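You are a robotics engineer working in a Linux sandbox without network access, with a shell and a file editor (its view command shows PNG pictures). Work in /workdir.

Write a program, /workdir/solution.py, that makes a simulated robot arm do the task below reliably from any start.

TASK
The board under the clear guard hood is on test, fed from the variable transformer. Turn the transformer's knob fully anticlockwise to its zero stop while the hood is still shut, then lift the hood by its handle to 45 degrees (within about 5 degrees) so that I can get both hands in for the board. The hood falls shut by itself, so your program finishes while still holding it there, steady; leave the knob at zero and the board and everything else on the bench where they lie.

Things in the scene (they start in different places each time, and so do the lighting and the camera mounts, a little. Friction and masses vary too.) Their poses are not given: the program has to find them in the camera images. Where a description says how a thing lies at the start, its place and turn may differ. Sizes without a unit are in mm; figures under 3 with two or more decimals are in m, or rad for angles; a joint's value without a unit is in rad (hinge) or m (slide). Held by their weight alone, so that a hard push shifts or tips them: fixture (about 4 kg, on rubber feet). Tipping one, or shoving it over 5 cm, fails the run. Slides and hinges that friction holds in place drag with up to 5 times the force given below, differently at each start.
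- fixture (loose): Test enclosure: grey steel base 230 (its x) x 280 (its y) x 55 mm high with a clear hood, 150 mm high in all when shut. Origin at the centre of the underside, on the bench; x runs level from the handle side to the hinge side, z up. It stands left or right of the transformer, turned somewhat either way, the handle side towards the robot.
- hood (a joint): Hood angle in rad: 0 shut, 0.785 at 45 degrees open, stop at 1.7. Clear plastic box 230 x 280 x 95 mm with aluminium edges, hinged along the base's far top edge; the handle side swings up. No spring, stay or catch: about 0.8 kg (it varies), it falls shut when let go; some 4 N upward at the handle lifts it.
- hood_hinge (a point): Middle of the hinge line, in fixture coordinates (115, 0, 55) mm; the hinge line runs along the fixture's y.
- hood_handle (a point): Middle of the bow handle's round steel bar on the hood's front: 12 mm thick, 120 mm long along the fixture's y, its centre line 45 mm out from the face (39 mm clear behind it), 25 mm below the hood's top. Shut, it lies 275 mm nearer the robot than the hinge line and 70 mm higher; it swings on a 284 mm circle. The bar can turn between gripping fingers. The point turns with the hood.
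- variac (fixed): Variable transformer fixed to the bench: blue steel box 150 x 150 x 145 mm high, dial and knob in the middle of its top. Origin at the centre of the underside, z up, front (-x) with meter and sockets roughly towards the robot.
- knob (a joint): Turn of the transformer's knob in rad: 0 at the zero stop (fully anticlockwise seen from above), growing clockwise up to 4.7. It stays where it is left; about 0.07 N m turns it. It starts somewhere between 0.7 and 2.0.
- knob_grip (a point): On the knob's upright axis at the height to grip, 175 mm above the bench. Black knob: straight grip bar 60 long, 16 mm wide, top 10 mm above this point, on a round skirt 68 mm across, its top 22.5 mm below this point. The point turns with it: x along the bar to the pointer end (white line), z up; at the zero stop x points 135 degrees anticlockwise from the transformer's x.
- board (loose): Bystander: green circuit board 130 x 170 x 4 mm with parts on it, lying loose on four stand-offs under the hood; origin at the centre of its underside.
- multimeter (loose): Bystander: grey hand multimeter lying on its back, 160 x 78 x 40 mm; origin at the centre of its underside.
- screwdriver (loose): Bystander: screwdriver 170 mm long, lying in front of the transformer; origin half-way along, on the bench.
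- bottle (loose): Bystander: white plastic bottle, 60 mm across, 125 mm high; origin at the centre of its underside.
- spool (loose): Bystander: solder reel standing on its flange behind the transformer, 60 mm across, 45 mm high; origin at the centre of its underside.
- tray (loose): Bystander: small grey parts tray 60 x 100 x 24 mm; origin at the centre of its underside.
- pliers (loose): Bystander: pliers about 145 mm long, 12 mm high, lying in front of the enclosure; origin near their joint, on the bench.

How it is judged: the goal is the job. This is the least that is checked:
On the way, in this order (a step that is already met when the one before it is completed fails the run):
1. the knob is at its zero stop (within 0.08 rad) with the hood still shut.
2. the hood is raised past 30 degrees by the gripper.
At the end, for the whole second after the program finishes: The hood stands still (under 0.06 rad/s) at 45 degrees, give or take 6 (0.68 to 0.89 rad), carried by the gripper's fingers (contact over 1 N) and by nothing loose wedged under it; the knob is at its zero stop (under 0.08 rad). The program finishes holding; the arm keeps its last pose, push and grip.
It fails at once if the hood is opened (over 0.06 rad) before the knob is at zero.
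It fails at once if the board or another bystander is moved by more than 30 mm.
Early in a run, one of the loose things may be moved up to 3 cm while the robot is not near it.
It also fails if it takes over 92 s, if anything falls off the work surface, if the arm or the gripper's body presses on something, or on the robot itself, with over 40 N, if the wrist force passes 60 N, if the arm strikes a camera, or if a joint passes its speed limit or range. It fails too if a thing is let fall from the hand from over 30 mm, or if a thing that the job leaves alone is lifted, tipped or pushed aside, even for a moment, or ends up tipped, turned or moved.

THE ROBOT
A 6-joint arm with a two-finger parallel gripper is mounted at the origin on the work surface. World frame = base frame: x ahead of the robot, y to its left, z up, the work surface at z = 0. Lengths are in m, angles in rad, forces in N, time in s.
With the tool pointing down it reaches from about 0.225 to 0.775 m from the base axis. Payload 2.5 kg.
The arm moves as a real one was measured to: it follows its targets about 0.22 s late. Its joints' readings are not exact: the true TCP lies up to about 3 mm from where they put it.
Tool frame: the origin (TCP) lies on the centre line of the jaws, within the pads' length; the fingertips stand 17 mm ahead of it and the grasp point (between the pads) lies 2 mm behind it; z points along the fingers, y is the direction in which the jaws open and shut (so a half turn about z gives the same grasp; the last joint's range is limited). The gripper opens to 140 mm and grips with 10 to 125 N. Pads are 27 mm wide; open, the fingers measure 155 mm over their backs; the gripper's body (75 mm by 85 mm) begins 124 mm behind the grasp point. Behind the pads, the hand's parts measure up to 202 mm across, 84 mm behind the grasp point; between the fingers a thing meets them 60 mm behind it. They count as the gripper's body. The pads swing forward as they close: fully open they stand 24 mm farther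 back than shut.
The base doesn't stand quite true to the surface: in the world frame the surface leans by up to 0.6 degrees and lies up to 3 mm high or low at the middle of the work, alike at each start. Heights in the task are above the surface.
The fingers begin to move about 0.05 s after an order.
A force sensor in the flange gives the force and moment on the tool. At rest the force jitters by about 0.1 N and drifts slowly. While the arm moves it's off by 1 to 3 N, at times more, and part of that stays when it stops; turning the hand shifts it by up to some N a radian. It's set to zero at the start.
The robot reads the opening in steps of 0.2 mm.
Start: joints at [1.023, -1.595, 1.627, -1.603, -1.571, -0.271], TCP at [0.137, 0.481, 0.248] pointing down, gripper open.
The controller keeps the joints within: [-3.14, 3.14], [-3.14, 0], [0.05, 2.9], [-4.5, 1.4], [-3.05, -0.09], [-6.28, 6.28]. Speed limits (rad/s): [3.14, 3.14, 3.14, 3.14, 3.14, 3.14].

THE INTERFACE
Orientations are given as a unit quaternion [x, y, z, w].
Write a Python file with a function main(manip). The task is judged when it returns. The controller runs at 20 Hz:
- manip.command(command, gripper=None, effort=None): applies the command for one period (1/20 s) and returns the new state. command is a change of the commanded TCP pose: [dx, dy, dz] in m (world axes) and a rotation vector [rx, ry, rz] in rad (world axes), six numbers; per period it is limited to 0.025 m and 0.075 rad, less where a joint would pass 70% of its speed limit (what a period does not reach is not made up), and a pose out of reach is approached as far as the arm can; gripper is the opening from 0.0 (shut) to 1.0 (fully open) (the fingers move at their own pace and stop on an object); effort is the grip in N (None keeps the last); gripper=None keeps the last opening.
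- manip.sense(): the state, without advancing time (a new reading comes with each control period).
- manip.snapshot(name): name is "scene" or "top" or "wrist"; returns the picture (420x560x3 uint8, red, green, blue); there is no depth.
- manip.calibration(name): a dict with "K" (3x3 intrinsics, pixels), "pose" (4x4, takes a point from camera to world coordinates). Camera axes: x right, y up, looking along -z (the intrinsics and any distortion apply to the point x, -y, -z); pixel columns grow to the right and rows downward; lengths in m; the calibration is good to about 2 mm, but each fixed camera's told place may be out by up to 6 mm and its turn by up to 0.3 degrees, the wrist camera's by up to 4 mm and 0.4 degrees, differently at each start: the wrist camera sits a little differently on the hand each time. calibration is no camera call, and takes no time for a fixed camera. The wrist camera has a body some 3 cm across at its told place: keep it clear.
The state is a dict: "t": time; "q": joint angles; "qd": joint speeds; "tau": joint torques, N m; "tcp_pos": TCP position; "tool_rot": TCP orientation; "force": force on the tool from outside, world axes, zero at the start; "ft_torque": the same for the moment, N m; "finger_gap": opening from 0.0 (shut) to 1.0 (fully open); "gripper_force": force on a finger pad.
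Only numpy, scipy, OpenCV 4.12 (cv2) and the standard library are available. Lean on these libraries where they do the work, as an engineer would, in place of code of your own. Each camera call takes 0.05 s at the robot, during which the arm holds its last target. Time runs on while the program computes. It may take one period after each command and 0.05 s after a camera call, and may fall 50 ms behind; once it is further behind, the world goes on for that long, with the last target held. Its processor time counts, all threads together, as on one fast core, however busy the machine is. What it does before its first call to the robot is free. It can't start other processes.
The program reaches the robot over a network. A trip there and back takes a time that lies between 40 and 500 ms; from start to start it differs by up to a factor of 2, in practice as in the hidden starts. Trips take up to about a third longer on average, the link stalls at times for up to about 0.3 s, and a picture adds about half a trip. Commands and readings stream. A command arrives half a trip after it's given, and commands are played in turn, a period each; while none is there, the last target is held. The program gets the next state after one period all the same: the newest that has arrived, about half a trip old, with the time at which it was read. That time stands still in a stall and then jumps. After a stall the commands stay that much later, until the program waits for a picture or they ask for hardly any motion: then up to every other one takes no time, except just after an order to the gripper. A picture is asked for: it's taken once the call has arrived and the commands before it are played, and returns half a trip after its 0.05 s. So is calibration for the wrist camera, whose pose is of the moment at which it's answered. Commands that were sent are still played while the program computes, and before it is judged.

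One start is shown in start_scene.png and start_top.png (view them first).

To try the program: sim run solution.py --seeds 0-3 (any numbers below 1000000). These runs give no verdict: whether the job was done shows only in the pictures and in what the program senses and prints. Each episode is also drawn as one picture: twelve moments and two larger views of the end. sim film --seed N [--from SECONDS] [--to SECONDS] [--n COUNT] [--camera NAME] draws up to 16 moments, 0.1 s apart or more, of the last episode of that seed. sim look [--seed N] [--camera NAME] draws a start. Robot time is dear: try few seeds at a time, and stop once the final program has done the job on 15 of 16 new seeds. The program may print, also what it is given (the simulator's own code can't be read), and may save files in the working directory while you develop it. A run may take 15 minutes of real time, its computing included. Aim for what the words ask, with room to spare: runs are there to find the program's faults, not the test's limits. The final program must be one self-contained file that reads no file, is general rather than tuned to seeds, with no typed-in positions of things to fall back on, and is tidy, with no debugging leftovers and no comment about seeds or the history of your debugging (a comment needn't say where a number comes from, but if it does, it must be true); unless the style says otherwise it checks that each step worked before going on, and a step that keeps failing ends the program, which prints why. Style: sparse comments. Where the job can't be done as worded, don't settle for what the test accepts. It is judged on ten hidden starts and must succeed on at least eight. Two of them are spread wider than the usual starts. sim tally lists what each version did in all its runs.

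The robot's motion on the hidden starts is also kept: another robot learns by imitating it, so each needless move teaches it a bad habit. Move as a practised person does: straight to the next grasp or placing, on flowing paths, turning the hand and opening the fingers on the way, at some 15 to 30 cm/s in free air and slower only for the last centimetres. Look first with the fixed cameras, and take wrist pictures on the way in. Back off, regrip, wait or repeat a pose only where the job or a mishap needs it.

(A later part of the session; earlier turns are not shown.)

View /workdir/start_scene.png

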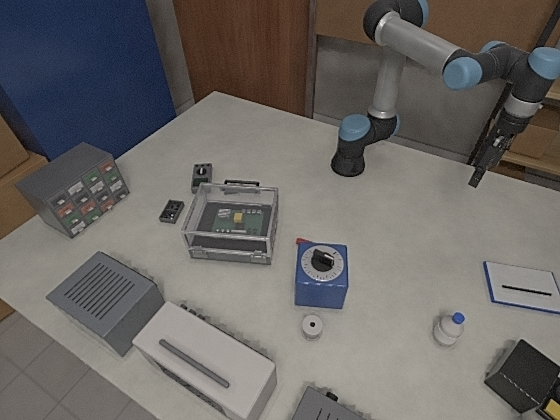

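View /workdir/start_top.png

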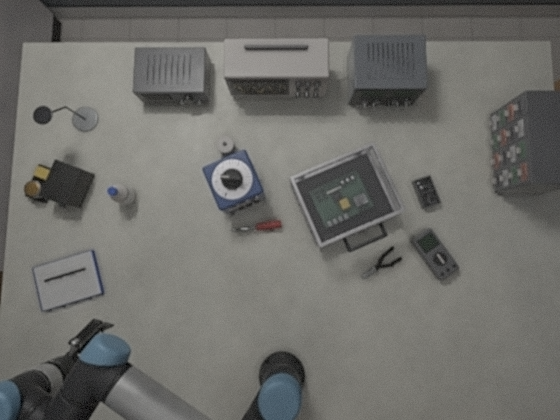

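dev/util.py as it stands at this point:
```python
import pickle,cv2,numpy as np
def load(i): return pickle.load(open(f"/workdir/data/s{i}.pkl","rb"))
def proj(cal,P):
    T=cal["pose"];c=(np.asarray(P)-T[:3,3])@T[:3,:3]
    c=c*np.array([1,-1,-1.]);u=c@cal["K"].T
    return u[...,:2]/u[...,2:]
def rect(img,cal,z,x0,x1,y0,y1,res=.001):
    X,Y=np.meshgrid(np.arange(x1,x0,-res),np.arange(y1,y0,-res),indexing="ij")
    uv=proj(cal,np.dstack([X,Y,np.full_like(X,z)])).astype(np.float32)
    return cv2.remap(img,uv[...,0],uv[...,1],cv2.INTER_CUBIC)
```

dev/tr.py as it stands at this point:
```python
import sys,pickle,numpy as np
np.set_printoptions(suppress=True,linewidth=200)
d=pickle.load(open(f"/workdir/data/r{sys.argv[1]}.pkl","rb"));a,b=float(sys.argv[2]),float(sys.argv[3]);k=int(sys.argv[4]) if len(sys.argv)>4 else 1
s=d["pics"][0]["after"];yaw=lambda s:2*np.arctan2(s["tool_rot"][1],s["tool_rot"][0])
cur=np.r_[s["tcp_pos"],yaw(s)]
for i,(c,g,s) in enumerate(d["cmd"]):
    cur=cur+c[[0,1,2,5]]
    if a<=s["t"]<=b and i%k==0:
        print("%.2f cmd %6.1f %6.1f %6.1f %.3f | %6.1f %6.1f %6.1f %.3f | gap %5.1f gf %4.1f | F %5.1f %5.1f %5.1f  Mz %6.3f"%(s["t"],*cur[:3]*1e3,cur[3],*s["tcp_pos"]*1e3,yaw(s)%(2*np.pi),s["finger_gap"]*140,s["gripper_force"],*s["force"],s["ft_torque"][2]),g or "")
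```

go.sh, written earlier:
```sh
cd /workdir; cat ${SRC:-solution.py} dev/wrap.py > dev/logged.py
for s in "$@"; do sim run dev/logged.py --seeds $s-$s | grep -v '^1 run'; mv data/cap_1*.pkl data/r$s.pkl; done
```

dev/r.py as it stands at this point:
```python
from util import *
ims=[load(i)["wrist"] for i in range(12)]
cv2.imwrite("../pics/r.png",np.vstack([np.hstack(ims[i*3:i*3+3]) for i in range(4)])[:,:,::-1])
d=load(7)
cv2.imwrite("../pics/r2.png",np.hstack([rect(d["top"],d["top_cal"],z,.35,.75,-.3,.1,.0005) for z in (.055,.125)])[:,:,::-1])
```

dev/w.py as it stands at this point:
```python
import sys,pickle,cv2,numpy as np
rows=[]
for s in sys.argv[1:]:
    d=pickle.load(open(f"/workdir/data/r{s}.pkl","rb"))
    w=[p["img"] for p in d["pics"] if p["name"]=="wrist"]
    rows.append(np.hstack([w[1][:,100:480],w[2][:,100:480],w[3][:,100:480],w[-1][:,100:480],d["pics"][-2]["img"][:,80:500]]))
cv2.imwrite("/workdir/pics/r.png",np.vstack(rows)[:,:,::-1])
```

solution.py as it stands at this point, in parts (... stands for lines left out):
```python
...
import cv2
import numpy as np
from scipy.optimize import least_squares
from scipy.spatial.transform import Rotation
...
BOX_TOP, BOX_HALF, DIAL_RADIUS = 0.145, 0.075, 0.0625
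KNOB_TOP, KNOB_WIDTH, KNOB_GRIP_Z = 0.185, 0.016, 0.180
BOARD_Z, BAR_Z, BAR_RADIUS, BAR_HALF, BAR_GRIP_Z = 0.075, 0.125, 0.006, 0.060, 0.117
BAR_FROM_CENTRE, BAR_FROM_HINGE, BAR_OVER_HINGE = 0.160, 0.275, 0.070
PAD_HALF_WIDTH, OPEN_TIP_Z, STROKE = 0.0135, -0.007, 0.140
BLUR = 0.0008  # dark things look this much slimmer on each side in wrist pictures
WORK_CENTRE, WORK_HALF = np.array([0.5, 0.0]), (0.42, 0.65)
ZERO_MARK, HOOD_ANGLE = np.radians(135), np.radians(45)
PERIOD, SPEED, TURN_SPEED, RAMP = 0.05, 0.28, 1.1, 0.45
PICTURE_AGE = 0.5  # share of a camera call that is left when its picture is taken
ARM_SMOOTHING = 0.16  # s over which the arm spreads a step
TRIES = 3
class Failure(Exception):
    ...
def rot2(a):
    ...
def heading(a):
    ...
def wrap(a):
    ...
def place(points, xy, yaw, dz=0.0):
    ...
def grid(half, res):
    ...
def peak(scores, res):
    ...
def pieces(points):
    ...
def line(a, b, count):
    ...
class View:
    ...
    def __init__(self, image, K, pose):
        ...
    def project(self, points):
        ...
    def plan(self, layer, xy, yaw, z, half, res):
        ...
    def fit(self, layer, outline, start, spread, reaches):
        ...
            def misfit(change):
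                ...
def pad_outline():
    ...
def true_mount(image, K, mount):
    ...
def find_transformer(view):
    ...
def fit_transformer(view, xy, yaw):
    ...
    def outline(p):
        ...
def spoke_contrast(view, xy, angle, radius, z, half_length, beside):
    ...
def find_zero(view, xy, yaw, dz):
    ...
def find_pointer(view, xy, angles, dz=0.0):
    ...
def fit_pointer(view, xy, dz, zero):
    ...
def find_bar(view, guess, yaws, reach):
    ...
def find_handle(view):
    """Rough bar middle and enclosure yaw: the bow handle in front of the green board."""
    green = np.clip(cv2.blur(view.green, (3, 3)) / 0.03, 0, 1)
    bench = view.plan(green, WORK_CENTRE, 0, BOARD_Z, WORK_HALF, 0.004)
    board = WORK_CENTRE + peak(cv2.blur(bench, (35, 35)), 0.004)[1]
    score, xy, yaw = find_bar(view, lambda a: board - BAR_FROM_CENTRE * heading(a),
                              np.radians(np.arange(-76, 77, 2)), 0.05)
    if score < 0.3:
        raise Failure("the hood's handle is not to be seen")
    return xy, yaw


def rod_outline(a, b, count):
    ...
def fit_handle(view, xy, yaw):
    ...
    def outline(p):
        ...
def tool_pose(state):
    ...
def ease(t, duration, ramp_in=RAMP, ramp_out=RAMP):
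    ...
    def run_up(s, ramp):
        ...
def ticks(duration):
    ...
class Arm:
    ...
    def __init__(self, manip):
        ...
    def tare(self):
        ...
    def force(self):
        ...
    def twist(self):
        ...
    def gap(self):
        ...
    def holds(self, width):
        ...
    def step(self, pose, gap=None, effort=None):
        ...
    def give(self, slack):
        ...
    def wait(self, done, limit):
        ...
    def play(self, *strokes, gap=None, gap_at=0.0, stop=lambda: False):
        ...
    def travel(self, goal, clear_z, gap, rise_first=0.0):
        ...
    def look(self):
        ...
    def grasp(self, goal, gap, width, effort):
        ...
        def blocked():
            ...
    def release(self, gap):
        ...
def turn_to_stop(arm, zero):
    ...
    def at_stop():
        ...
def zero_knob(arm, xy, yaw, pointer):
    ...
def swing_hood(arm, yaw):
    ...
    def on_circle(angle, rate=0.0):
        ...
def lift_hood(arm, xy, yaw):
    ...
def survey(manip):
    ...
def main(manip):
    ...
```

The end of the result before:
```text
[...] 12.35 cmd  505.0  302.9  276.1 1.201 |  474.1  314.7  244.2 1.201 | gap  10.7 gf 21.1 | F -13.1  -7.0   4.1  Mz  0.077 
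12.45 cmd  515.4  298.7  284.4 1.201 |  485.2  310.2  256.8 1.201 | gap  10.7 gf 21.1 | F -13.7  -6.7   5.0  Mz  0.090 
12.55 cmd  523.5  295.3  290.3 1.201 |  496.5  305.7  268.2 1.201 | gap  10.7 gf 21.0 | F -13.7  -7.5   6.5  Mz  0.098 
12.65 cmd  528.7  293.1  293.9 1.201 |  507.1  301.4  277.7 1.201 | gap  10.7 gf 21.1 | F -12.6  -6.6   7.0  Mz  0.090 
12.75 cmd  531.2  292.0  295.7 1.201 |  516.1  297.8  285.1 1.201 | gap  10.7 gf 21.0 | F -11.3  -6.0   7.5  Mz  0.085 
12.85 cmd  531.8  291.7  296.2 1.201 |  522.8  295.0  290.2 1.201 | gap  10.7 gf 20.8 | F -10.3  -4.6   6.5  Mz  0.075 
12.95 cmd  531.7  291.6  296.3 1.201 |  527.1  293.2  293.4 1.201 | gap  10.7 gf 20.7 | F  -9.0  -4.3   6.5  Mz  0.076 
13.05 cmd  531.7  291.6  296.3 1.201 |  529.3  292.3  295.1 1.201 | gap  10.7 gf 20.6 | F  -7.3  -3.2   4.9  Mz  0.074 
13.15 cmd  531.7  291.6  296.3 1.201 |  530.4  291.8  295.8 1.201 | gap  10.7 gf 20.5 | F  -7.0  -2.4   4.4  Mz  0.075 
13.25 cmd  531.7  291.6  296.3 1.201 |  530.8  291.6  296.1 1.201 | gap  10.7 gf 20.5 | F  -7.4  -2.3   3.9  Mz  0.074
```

```bash
cd /workdir; mkdir -p data/look; for s in $(seq 100 159); do f=$(sim look --seed $s --camera top | sed 's/picture: //'); mv $f data/look/$s.png; done
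cd dev; cat > t3.py <<'E'
import sys;sys.path.insert(0,"..")
from util import load
import solution as S
from solution import *
c=load(5)["top_cal"];tiles=[];sc=[]
fb=S.find_bar
def spy(*a):
    r=fb(*a);sc.append(r[0]);return r
S.find_bar=spy
out=[]
for s in range(100,160):
    im=cv2.imread(f"../data/look/{s}.png");v=View(im[:,:,::-1],c["K"],c["pose"])
    try:
        xy,yaw=find_transformer(v);p=find_pointer(v,xy,np.radians(np.arange(-50,160,3)));h,hy=find_handle(v)
    except Failure as e: print(s,e);continue
    out.append([*xy,np.degrees(yaw),yaw+ZERO_MARK-p,*h,np.degrees(hy),sc[-1]])
    a=v.plan(im,xy,p,.185,(.05,.05),.001)[:100,:100];b=v.plan(im,h,hy,.125,(.05,.1),.001)[:200,:100].transpose(1,0,2).copy()
    cv2.line(b,(40,50),(160,50),(0,0,255));tiles.append(np.hstack([a,b]))
out=np.array(out);np.set_printoptions(suppress=True,precision=2);print(out.min(0),out.max(0),sep="\n")
cv2.imwrite("../pics/r.png",np.vstack([np.hstack(tiles[i*5:i*5+5]) for i in range(len(tiles)//5)]))
E
python3 t3.py
cat > chk.py <<'E'
import sys;sys.path.insert(0,"/workdir")
import pickle
from solution import *
def check(s):
    d=pickle.load(open(f"/workdir/data/r{s}.pkl","rb"));W=[p for p in d["pics"] if p["name"]=="wrist"];K=d["cal"]["wrist"]["K"]
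    X=true_mount(W[0]["img"],K,np.linalg.inv(tool_pose(W[0]["after"]))@d["cal"]["wrist"]["pose"])
    def view(p):
        T=tool_pose(p["after"]);T[:3,3]+=.5*(p["before"]["tcp_pos"]-T[:3,3]);return View(p["img"],K,T@X)
    p=W[-2];T=tool_pose(p["after"]);h,yaw,sh=fit_handle(view(p),T[:2,3],np.arctan2(T[1,0],T[0,0])-np.pi/2)
    v=view(W[-1]);im=cv2.resize(W[-1]["img"],None,fx=1.5,fy=1.5,interpolation=cv2.INTER_CUBIC)
    def draw(P,c):
        for u in v.project(place(P,h,yaw)): cv2.drawMarker(im,tuple(int(x) for x in (u+.5)*1.5),c,cv2.MARKER_CROSS,7,1)
    for a,c in((40,(0,0,255)),(45,(0,255,0)),(50,(255,0,0))):
        q=np.array([[-.23,.095],[0,.095],[-.23,0]])@rot2(-np.radians(a)).T
        draw(np.c_[q[:,0]+.275,np.full(3,.14),q[:,1]+.055],c)
    draw(np.array([[.045,.14,.055],[.275,.14,.055]]),(255,255,0))
    t=[p["img"] for p in d["pics"] if p["name"]=="top"]
    top=np.dstack([t[0][...,1],t[-1][...,1],t[-1][...,1]])[60:340,70:490]
    return np.hstack([W[2]["img"][80:360,170:370],im[20:300,320:760],top])
rows=[check(s) for s in sys.argv[1:]]
if len(rows)>4 and len(rows)%2==0: rows=[np.hstack(rows[i:i+2]) for i in range(0,len(rows),2)]
cv2.imwrite("/workdir/pics/r2.png",np.vstack(rows)[:,:,::-1])
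E
python3 chk.py 2 11
```

View /workdir/pics/r.png

View /workdir/pics/r2.png

```text
[  0.46  -0.32 -39.    -0.23   0.34  -0.29 -40.     0.34]
[ 0.64  0.34 39.    2.11  0.54  0.35 34.    0.97]
```

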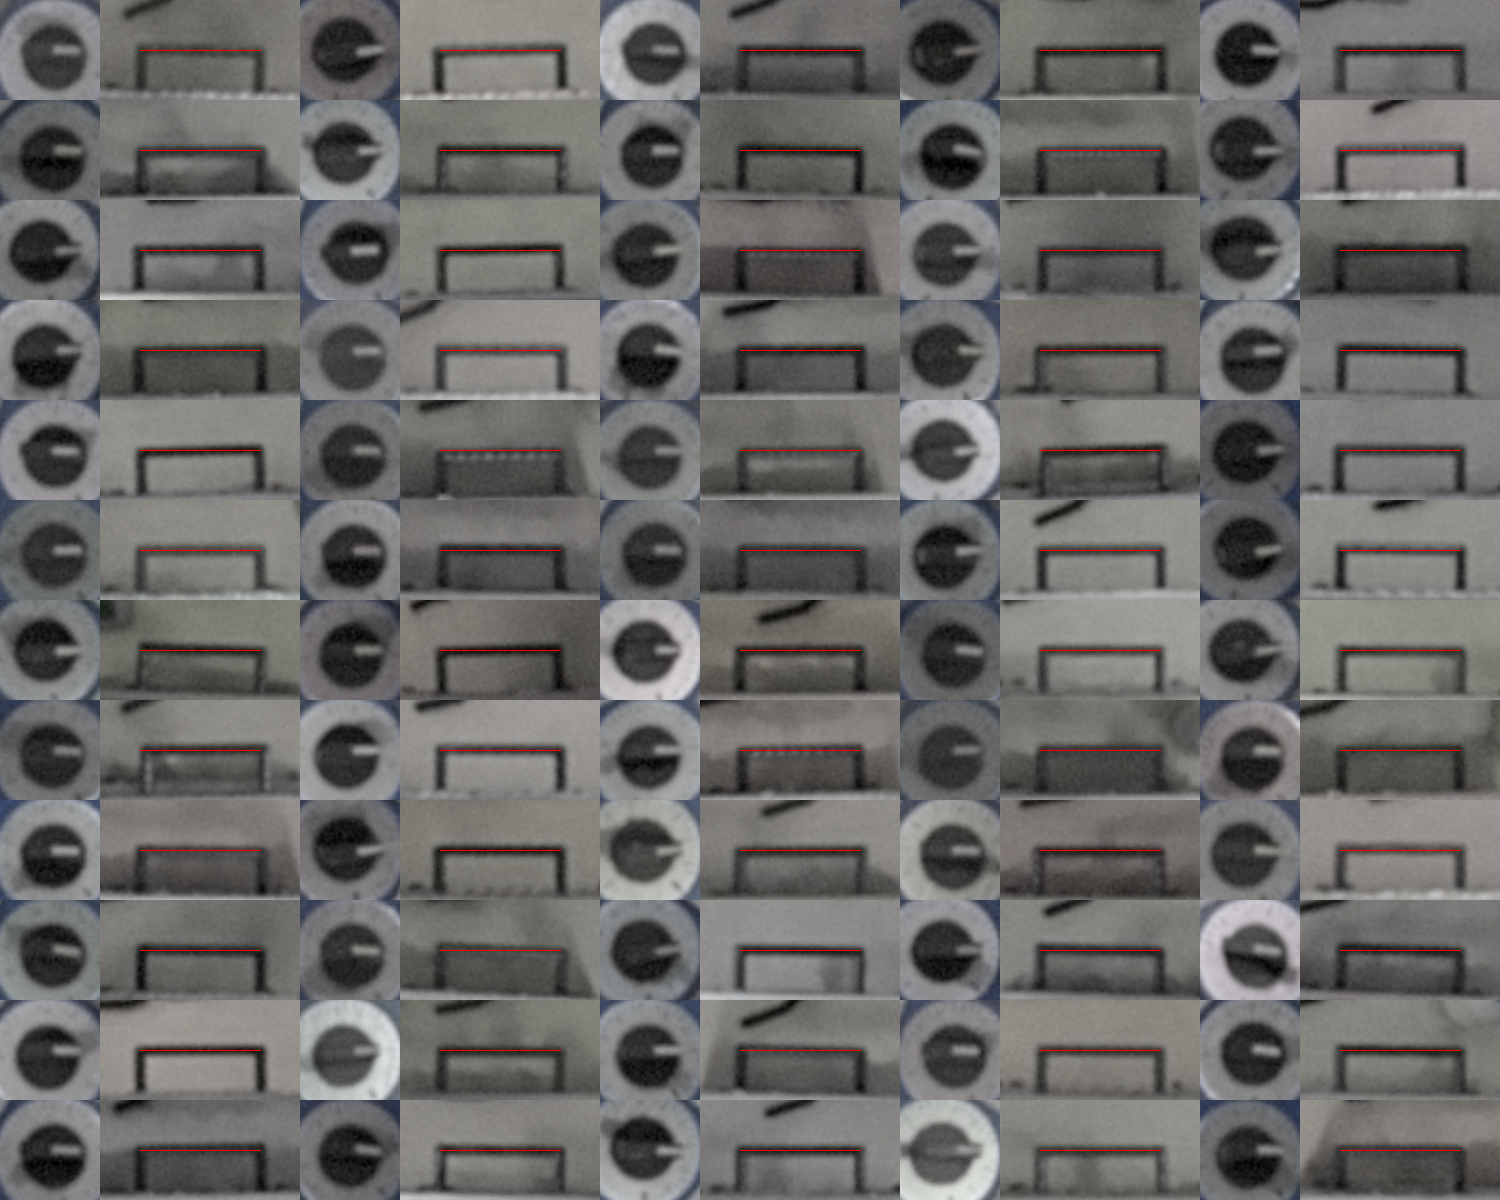

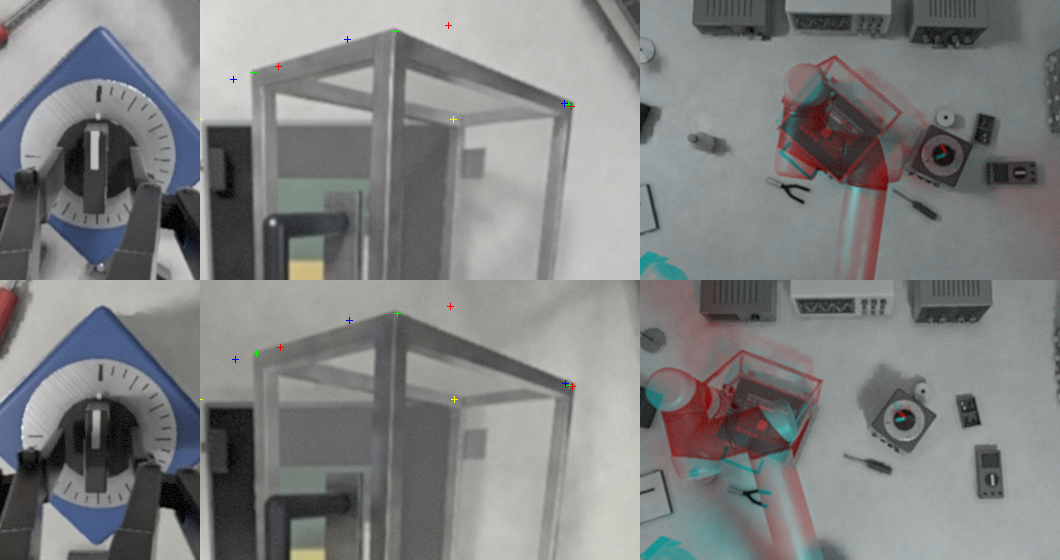

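```bash
cd /workdir; sed -i 's/if score < 0.3:/if score < 0.15:/' solution.py; cd dev; echo 'print([(100+i,o.round(2)) for i,o in enumerate(out) if o[3]<.55 or o[7]<.5 or o[3]>2.05 or np.hypot(o[0],o[1])>.69 or np.hypot(o[4],o[5])<.39])' >> t3.py; python3 t3.py
```

```text
[  0.46  -0.32 -39.    -0.23   0.34  -0.29 -40.     0.34]
[ 0.64  0.34 39.    2.11  0.54  0.35 34.    0.97]
[(108, array([  0.52,  -0.29,  29.  ,   2.11,   0.41,   0.2 , -20.  ,   0.49])), (121, array([  0.51,  -0.23,   1.  ,   1.15,   0.42,   0.28, -14.  ,   0.36])), (128, array([  0.51,   0.32, -39.  ,  -0.23,   0.47,  -0.2 ,  24.  ,   0.87])), (137, array([  0.58,  -0.19,   5.  ,   1.85,   0.47,   0.18, -16.  ,   0.45])), (138, array([ 0.56, -0.19,  3.  ,  1.4 ,  0.43,  0.25,  0.  ,  0.34])), (146, array([  0.54,  -0.14,   5.  ,   1.01,   0.43,   0.24, -18.  ,   0.42])), (159, array([ 0.57,  0.22, 19.  ,  0.84,  0.49, -0.19, 18.  ,  0.47]))]
```

```bash
cd /workdir; bash dev/go.sh 128 138 121 151 | grep -v drawn; python3 dev/w.py 128 138 121 151
```

View /workdir/pics/r.png

```text
seed 128: ran (13.97 s, 0.06 s of it while the program computed)
  peaks (forces smoothed over 0.04 s; joint_speed as a share of its limit): {'wrist_N': 14.1, 'joint_speed': 0.35}
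  printed:
    Knob turned 1.41 rad; it reads -0.001 rad.
    Holding the hood at 44.9 degrees.
seed 138: ran (15.53 s, 0.05 s of it while the program computed)
  peaks (forces smoothed over 0.04 s; joint_speed as a share of its limit): {'wrist_N': 14.7, 'joint_speed': 0.35}
  printed:
    Knob turned 1.41 rad; it reads -0.004 rad.
    Holding the hood at 44.9 degrees.
seed 121: ran (15.36 s, 0.06 s of it while the program computed)
  peaks (forces smoothed over 0.04 s; joint_speed as a share of its limit): {'wrist_N': 23.56, 'joint_speed': 0.38}
  printed:
    Knob turned 1.14 rad; it reads -0.017 rad.
    Holding the hood at 44.9 degrees.
seed 151: ran (13.72 s, 0.06 s of it while the program computed)
  peaks (forces smoothed over 0.04 s; joint_speed as a share of its limit): {'wrist_N': 13.05, 'joint_speed': 0.35}
  printed:
    Knob turned 0.94 rad; it reads 0.003 rad.
    Holding the hood at 44.9 degrees.
```

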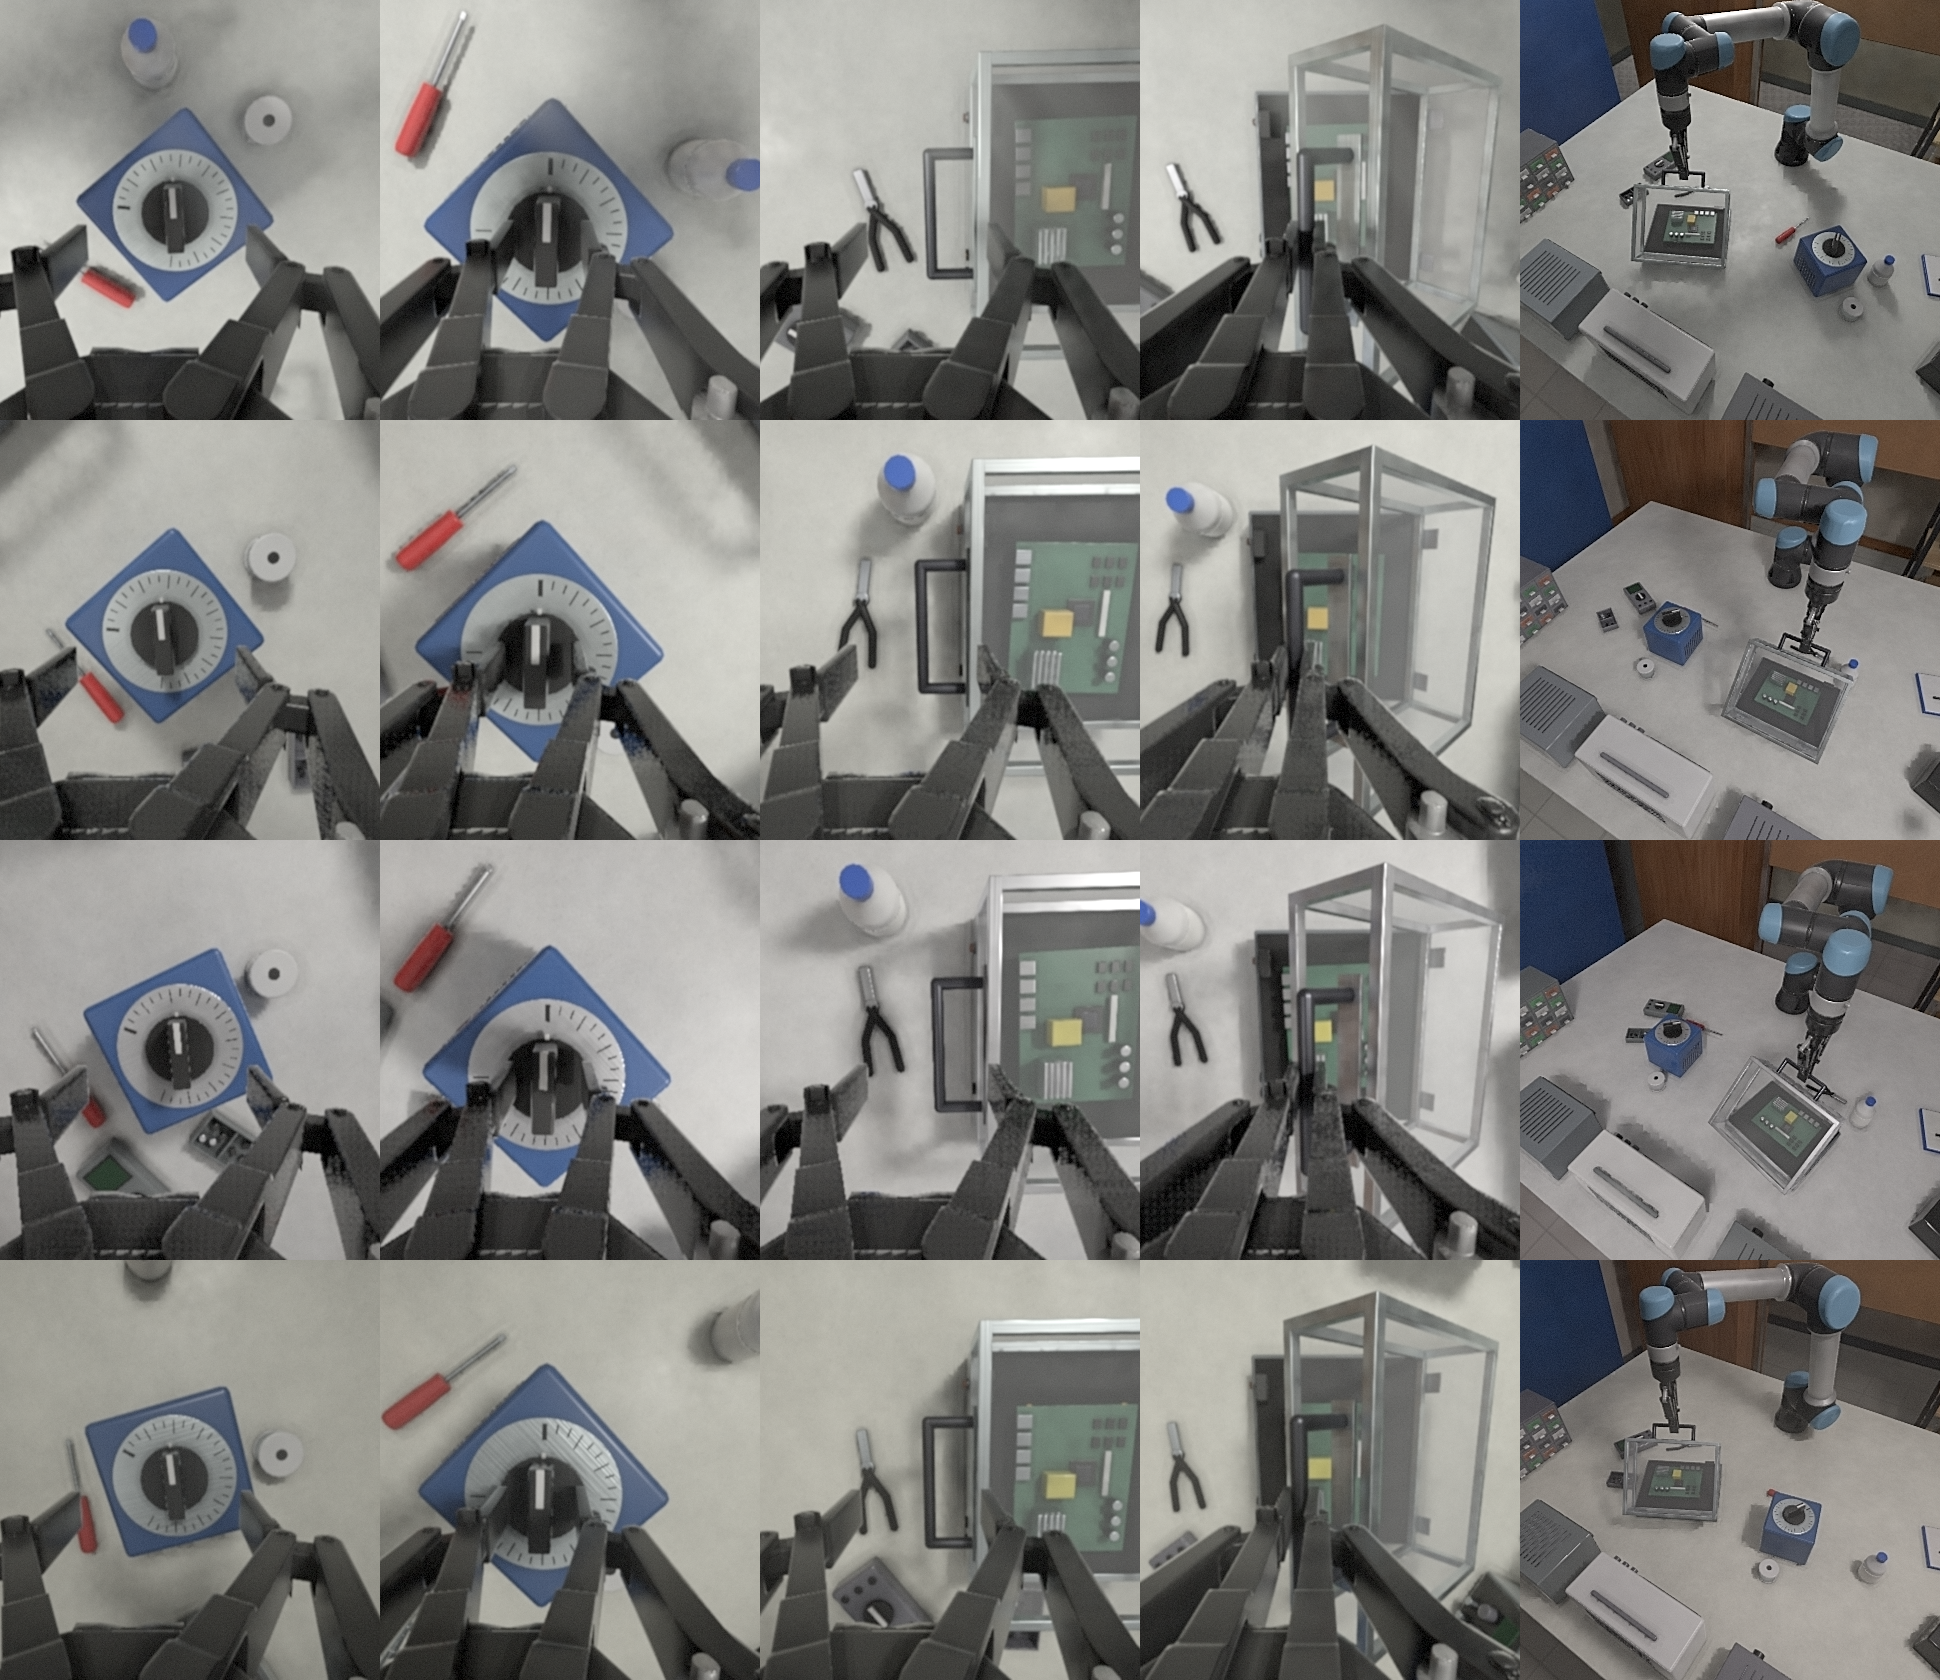

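```bash
cd /workdir/dev; python3 tr.py 121 4.6 20 4; cat > t4.py <<'E'
import sys;sys.path.insert(0,"/workdir")
import pickle
from solution import *
rng=np.random.default_rng(0);np.set_printoptions(suppress=True,precision=2,linewidth=200)
for s in sys.argv[1:]:
    d=pickle.load(open(f"/workdir/data/r{s}.pkl","rb"));W=[p for p in d["pics"] if p["name"]=="wrist"];K=d["cal"]["wrist"]["K"]
    X=true_mount(W[0]["img"],K,np.linalg.inv(tool_pose(W[0]["after"]))@d["cal"]["wrist"]["pose"])
    def view(p,img=None):
        T=tool_pose(p["after"]);T[:3,3]+=.5*(p["before"]["tcp_pos"]-T[:3,3]);return View(p["img"] if img is None else img,K,T@X)
    v=View(d["pics"][0]["img"],d["cal"]["top"]["K"],d["cal"]["top"]["pose"]);k0,y0=find_transformer(v);h0,hy0=find_handle(v)
    v=view(W[1]);k,y,dz,sh=fit_transformer(v,k0,y0);z=find_zero(v,k,y,dz);_,ps=fit_pointer(v,k,dz,z)
    v2=view(W[2]);k2,_,_,_=fit_transformer(v2,k,y);_,ps2=fit_pointer(v2,k,dz,z)
    ek=[]
    for _ in range(20):
        a=fit_transformer(v,k+.018*heading(rng.uniform(0,7)),y+rng.uniform(-.07,.07));ek.append([np.hypot(*(a[0]-k))*1e3,abs(a[1]-y)*57,1-a[3]])
    v=view(W[3]);h,hy,hs=fit_handle(v,h0,hy0);eh=[];ep=[]
    for _ in range(20):
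        a=fit_handle(v,h+.045*heading(rng.uniform(0,7)),hy+rng.uniform(-.25,.25));eh.append([abs((a[0]-h)@heading(hy))*1e3,abs(a[1]-hy)*57,1-a[2]])
    img=W[3]["img"];u=int(v.project(np.r_[h,BAR_Z])[0]);src=np.full_like(img,255);src[120:270,u-95:u-22]=img[120:270,u-95:u-22];src[src.mean(2)>80]=255
    for dx in range(20,80,4):
        for dy in (-20,10):
            a=fit_handle(view(W[3],np.minimum(img,np.roll(src,(dy,dx),(0,1)))),h0,hy0);ep.append([abs((a[0]-h)@heading(hy))*1e3,abs(a[1]-hy)*57,1-a[2]])
    print(s,"coarse err",(k0-k)*1e3,(h0-h)*1e3,"2nd view",(k2-k)*1e3,"dz %.1f"%(dz*1e3),np.array([sh,ps,ps2,hs]),np.max(ek,0),np.max(eh,0),np.max(ep,0))
E
python3 t4.py 0 2 5 11 128 138 121 151
```

```text
4.68 cmd  534.6 -225.2  182.5 1.262 |  532.4 -228.6  209.2 1.228 | gap  46.0 gf  0.0 | F   0.2  -0.2  -0.3  Mz -0.008 0.3285714285714285
4.88 cmd  534.6 -225.2  180.0 1.262 |  534.2 -225.8  189.2 1.255 | gap  46.0 gf  0.0 | F   0.2   0.2   0.1  Mz -0.019 
5.08 cmd  534.6 -225.2  180.0 1.262 |  534.5 -225.3  181.8 1.261 | gap  45.1 gf  0.0 | F   0.2   0.2  -0.3  Mz -0.001 
5.28 cmd  534.7 -225.2  180.0 1.263 |  536.8 -225.9  181.2 1.262 | gap  14.6 gf 30.5 | F  21.4  -7.2  -2.1  Mz  0.070 
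5.48 cmd  534.8 -225.3  180.0 1.322 |  536.9 -226.0  181.1 1.265 | gap  14.6 gf 30.8 | F  20.3  -6.7  -0.3  Mz  0.001 
5.68 cmd  534.9 -225.3  180.0 1.510 |  536.8 -226.0  181.1 1.315 | gap  14.6 gf 30.9 | F  16.8  -5.7   1.9  Mz -0.036 
5.88 cmd  534.9 -225.3  180.0 1.730 |  536.4 -225.9  181.1 1.465 | gap  14.6 gf 31.2 | F  11.8  -4.5   5.6  Mz -0.067 
6.08 cmd  534.9 -225.3  180.0 1.950 |  535.8 -226.0  181.0 1.670 | gap  14.6 gf 31.6 | F   5.9  -3.9   7.6  Mz -0.103 
6.28 cmd  534.9 -225.3  180.0 2.170 |  535.2 -226.2  181.0 1.887 | gap  14.6 gf 31.8 | F   0.0  -4.8   9.7  Mz -0.136 
6.48 cmd  534.9 -225.3  180.0 2.359 |  534.6 -226.6  181.0 2.105 | gap  14.6 gf 32.0 | F  -6.8  -6.7  12.3  Mz -0.189 
6.68 cmd  534.9 -225.3  180.0 2.421 |  534.2 -227.0  181.0 2.296 | gap  14.6 gf 32.1 | F -10.1  -8.0  13.4  Mz -0.201 
6.88 cmd  534.9 -225.3  180.0 2.422 |  534.0 -227.2  181.1 2.391 | gap  14.6 gf 32.3 | F -11.1  -9.0  14.2  Mz -0.421 
7.08 cmd  534.9 -225.3  180.0 2.422 |  534.7 -225.9  180.5 2.415 | gap  26.5 gf  0.0 | F   1.8  -0.6   0.3  Mz -0.028 
7.40 cmd  534.9 -225.3  184.7 2.422 |  534.9 -225.3  180.0 2.421 | gap  50.1 gf  0.0 | F   1.1  -1.1   0.7  Mz -0.029 
7.60 cmd  534.9 -225.2  217.5 2.421 |  534.8 -225.2  184.7 2.422 | gap  50.8 gf  0.0 | F   1.0  -1.3  -1.1  Mz -0.045 0.6071428571428571
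7.80 cmd  532.0 -210.3  243.5 2.389 |  535.0 -224.9  209.3 2.420 | gap  84.9 gf  0.0 | F   1.4  -1.4  -0.9  Mz -0.026 0.6071428571428571
8.00 cmd  522.9 -163.5  245.0 2.286 |  532.9 -212.8  234.9 2.392 | gap  84.9 gf  0.0 | F   2.0  -2.4   0.7  Mz -0.036 0.6071428571428571
8.20 cmd  512.3 -108.5  245.0 2.165 |  525.8 -174.7  243.3 2.310 | gap  84.9 gf  0.0 | F   0.8  -2.9   0.4  Mz -0.039 0.6071428571428571
8.40 cmd  501.6  -53.5  245.0 2.044 |  516.2 -123.1  244.9 2.198 | gap  84.9 gf  0.0 | F   0.8  -1.2  -0.2  Mz -0.037 0.6071428571428571
8.60 cmd  491.0    1.5  245.0 1.923 |  505.8  -68.7  245.2 2.078 | gap  84.9 gf  0.0 | F   0.8  -1.3   0.6  Mz -0.036 0.6071428571428571
8.80 cmd  480.3   56.4  245.0 1.802 |  495.3  -13.8  245.1 1.958 | gap  84.9 gf  0.0 | F   0.6  -0.9   0.7  Mz -0.025 0.6071428571428571
9.00 cmd  469.6  111.4  245.0 1.681 |  484.6   41.1  245.1 1.837 | gap  84.9 gf  0.0 | F   1.9  -1.2  -0.2  Mz -0.022 0.6071428571428571
9.20 cmd  459.0  166.4  245.0 1.560 |  474.0   95.9  245.0 1.716 | gap  84.9 gf  0.0 | F   0.0  -1.0   0.2  Mz -0.009 0.6071428571428571
9.40 cmd  448.3  221.3  245.0 1.440 |  463.4  150.8  245.0 1.595 | gap  84.9 gf  0.0 | F   0.9  -1.3   1.3  Mz -0.016 0.6071428571428571
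9.60 cmd  440.2  263.2  243.3 1.347 |  452.8  205.2  245.1 1.475 | gap  84.9 gf  0.0 | F   0.3  -0.7   0.6  Mz -0.004 0.6071428571428571
9.80 cmd  438.3  272.8  226.4 1.326 |  443.8  249.1  243.2 1.379 | gap  84.9 gf  0.0 | F   0.0   0.7   0.8  Mz -0.011 0.6071428571428571
10.00 cmd  438.3  272.8  199.9 1.326 |  439.7  267.9  230.2 1.338 | gap  84.9 gf  0.0 | F  -0.1   0.3   0.7  Mz -0.001 0.6071428571428571
10.31 cmd  441.1  274.4  187.9 1.333 |  438.4  272.4  200.4 1.327 | gap  84.2 gf  0.0 | F  -0.1  -0.5  -0.6  Mz -0.016 0.2714285714285714
10.51 cmd  447.3  278.3  159.7 1.348 |  441.2  274.4  189.8 1.333 | gap  38.6 gf  0.0 | F  -0.3  -1.2   0.5  Mz -0.012 0.2714285714285714
10.71 cmd  447.3  278.3  131.8 1.348 |  446.1  277.4  166.6 1.345 | gap  38.0 gf  0.0 | F   0.3  -0.3   0.7  Mz  0.003 0.2714285714285714
10.91 cmd  447.3  278.3  117.4 1.348 |  447.3  278.2  140.0 1.348 | gap  38.0 gf  0.0 | F   0.0  -1.0   0.3  Mz -0.009 0.2714285714285714
11.11 cmd  447.3  278.3  117.0 1.348 |  447.2  278.2  122.7 1.348 | gap  38.0 gf  0.0 | F  -0.2  -0.3  -0.4  Mz -0.001 
11.31 cmd  447.3  278.3  117.0 1.348 |  447.3  278.3  118.0 1.348 | gap  26.0 gf  0.0 | F  -0.1  -0.1  -0.0  Mz -0.010 
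11.51 cmd  447.4  278.2  117.6 1.348 |  447.5  278.2  117.6 1.348 | gap  10.7 gf 23.1 | F  -1.7  -2.1   6.7  Mz  0.036 
11.71 cmd  450.1  277.6  129.7 1.348 |  447.5  278.1  117.9 1.348 | gap  10.7 gf 22.2 | F   2.5  -0.3  -4.8  Mz  0.038 
11.91 cmd  459.4  275.5  159.0 1.348 |  449.8  277.6  127.3 1.348 | gap  10.7 gf 22.1 | F   4.3  -0.7  -6.1  Mz  0.052 
12.11 cmd  474.4  272.1  190.5 1.348 |  457.4  275.8  151.1 1.348 | gap  10.7 gf 21.9 | F  -0.7  -3.1  -5.4  Mz  0.032 
12.31 cmd  492.8  268.0  220.0 1.348 |  470.3  272.8  181.0 1.348 | gap  10.7 gf 21.9 | F  -6.6  -3.7  -1.5  Mz  0.058 
12.51 cmd  514.3  263.0  247.0 1.348 |  487.3  268.8  210.8 1.348 | gap  10.7 gf 21.9 | F -10.2  -6.0   2.1  Mz  0.064 
12.71 cmd  538.5  257.3  270.9 1.348 |  507.8  264.0  238.8 1.348 | gap  10.7 gf 21.8 | F -11.8  -7.1   4.5  Mz  0.072 
12.91 cmd  560.2  252.1  287.5 1.348 |  531.2  258.6  263.8 1.348 | gap  10.7 gf 21.6 | F -10.2  -7.4   6.8  Mz  0.090 
13.11 cmd  571.2  249.4  294.9 1.348 |  552.9  253.4  282.5 1.348 | gap  10.7 gf 21.6 | F  -9.5  -5.6   9.0  Mz  0.084 
13.31 cmd  572.8  248.8  296.3 1.348 |  566.5  250.1  292.5 1.348 | gap  10.7 gf 21.3 | F  -7.8  -5.0   6.7  Mz  0.065 
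13.51 cmd  572.8  248.8  296.3 1.348 |  571.1  248.9  295.7 1.348 | gap  10.7 gf 21.1 | F  -6.9  -3.1   5.5  Mz  0.073 
13.71 cmd  572.8  248.8  296.3 1.348 |  572.1  248.7  296.3 1.348 | gap  10.7 gf 21.0 | F  -6.1  -2.8   3.7  Mz  0.070 
0 coarse err [ 3.26 -1.15] [ 6.65 -0.81] 2nd view [ 0.52 -0.8 ] dz 0.2 [0.99 1.   1.   1.  ] [0.04 0.08 0.01] [0.01 0.01 0.  ] [3.16 4.19 0.42]
2 coarse err [3.62 2.41] [5.56 1.14] 2nd view [0.48 0.23] dz -1.2 [0.99 1.   1.   1.  ] [0.05 0.03 0.01] [0.01 0.03 0.02] [0.2  0.28 0.2 ]
5 coarse err [-1.34 -5.25] [-0.7  -1.09] 2nd view [0.37 0.28] dz -0.4 [0.99 1.   1.   1.  ] [0.04 0.05 0.02] [0.01 0.03 0.  ] [0.12 0.19 0.17]
11 coarse err [-8.94  0.06] [-7.65 -2.08] 2nd view [0.38 0.6 ] dz -1.6 [0.99 1.   1.   1.  ] [0.04 0.05 0.02] [0.02 0.02 0.  ] [0.08 0.24 0.14]
128 coarse err [-1.77 -2.06] [-0.15  0.09] 2nd view [0.54 0.2 ] dz 0.1 [0.98 1.   1.   0.99] [0.05 0.09 0.03] [0.02 0.05 0.01] [0.18 0.27 0.24]
138 coarse err [-0.49 -1.91] [ 0.89 -6.34] 2nd view [ 0.38 -0.38] dz -1.5 [0.98 1.   1.   0.93] [0.08 0.05 0.02] [0.02 0.04 0.07] [0.22 0.37 0.23]
121 coarse err [-6.64 -8.8 ] [-8.94 -5.52] 2nd view [ 2.45 -5.1 ] dz 9.1 [0.99 1.   1.   0.93] [0.04 0.05 0.01] [0.02 0.04 0.07] [5.37 8.29 0.6 ]
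151 coarse err [-6.03 -0.18] [-4.96  1.73] 2nd view [0.44 0.17] dz -1.0 [0.98 1.   1.   0.94] [0.07 0.05 0.02] [0.02 0.05 0.07] [0.21 0.32 0.26]
```

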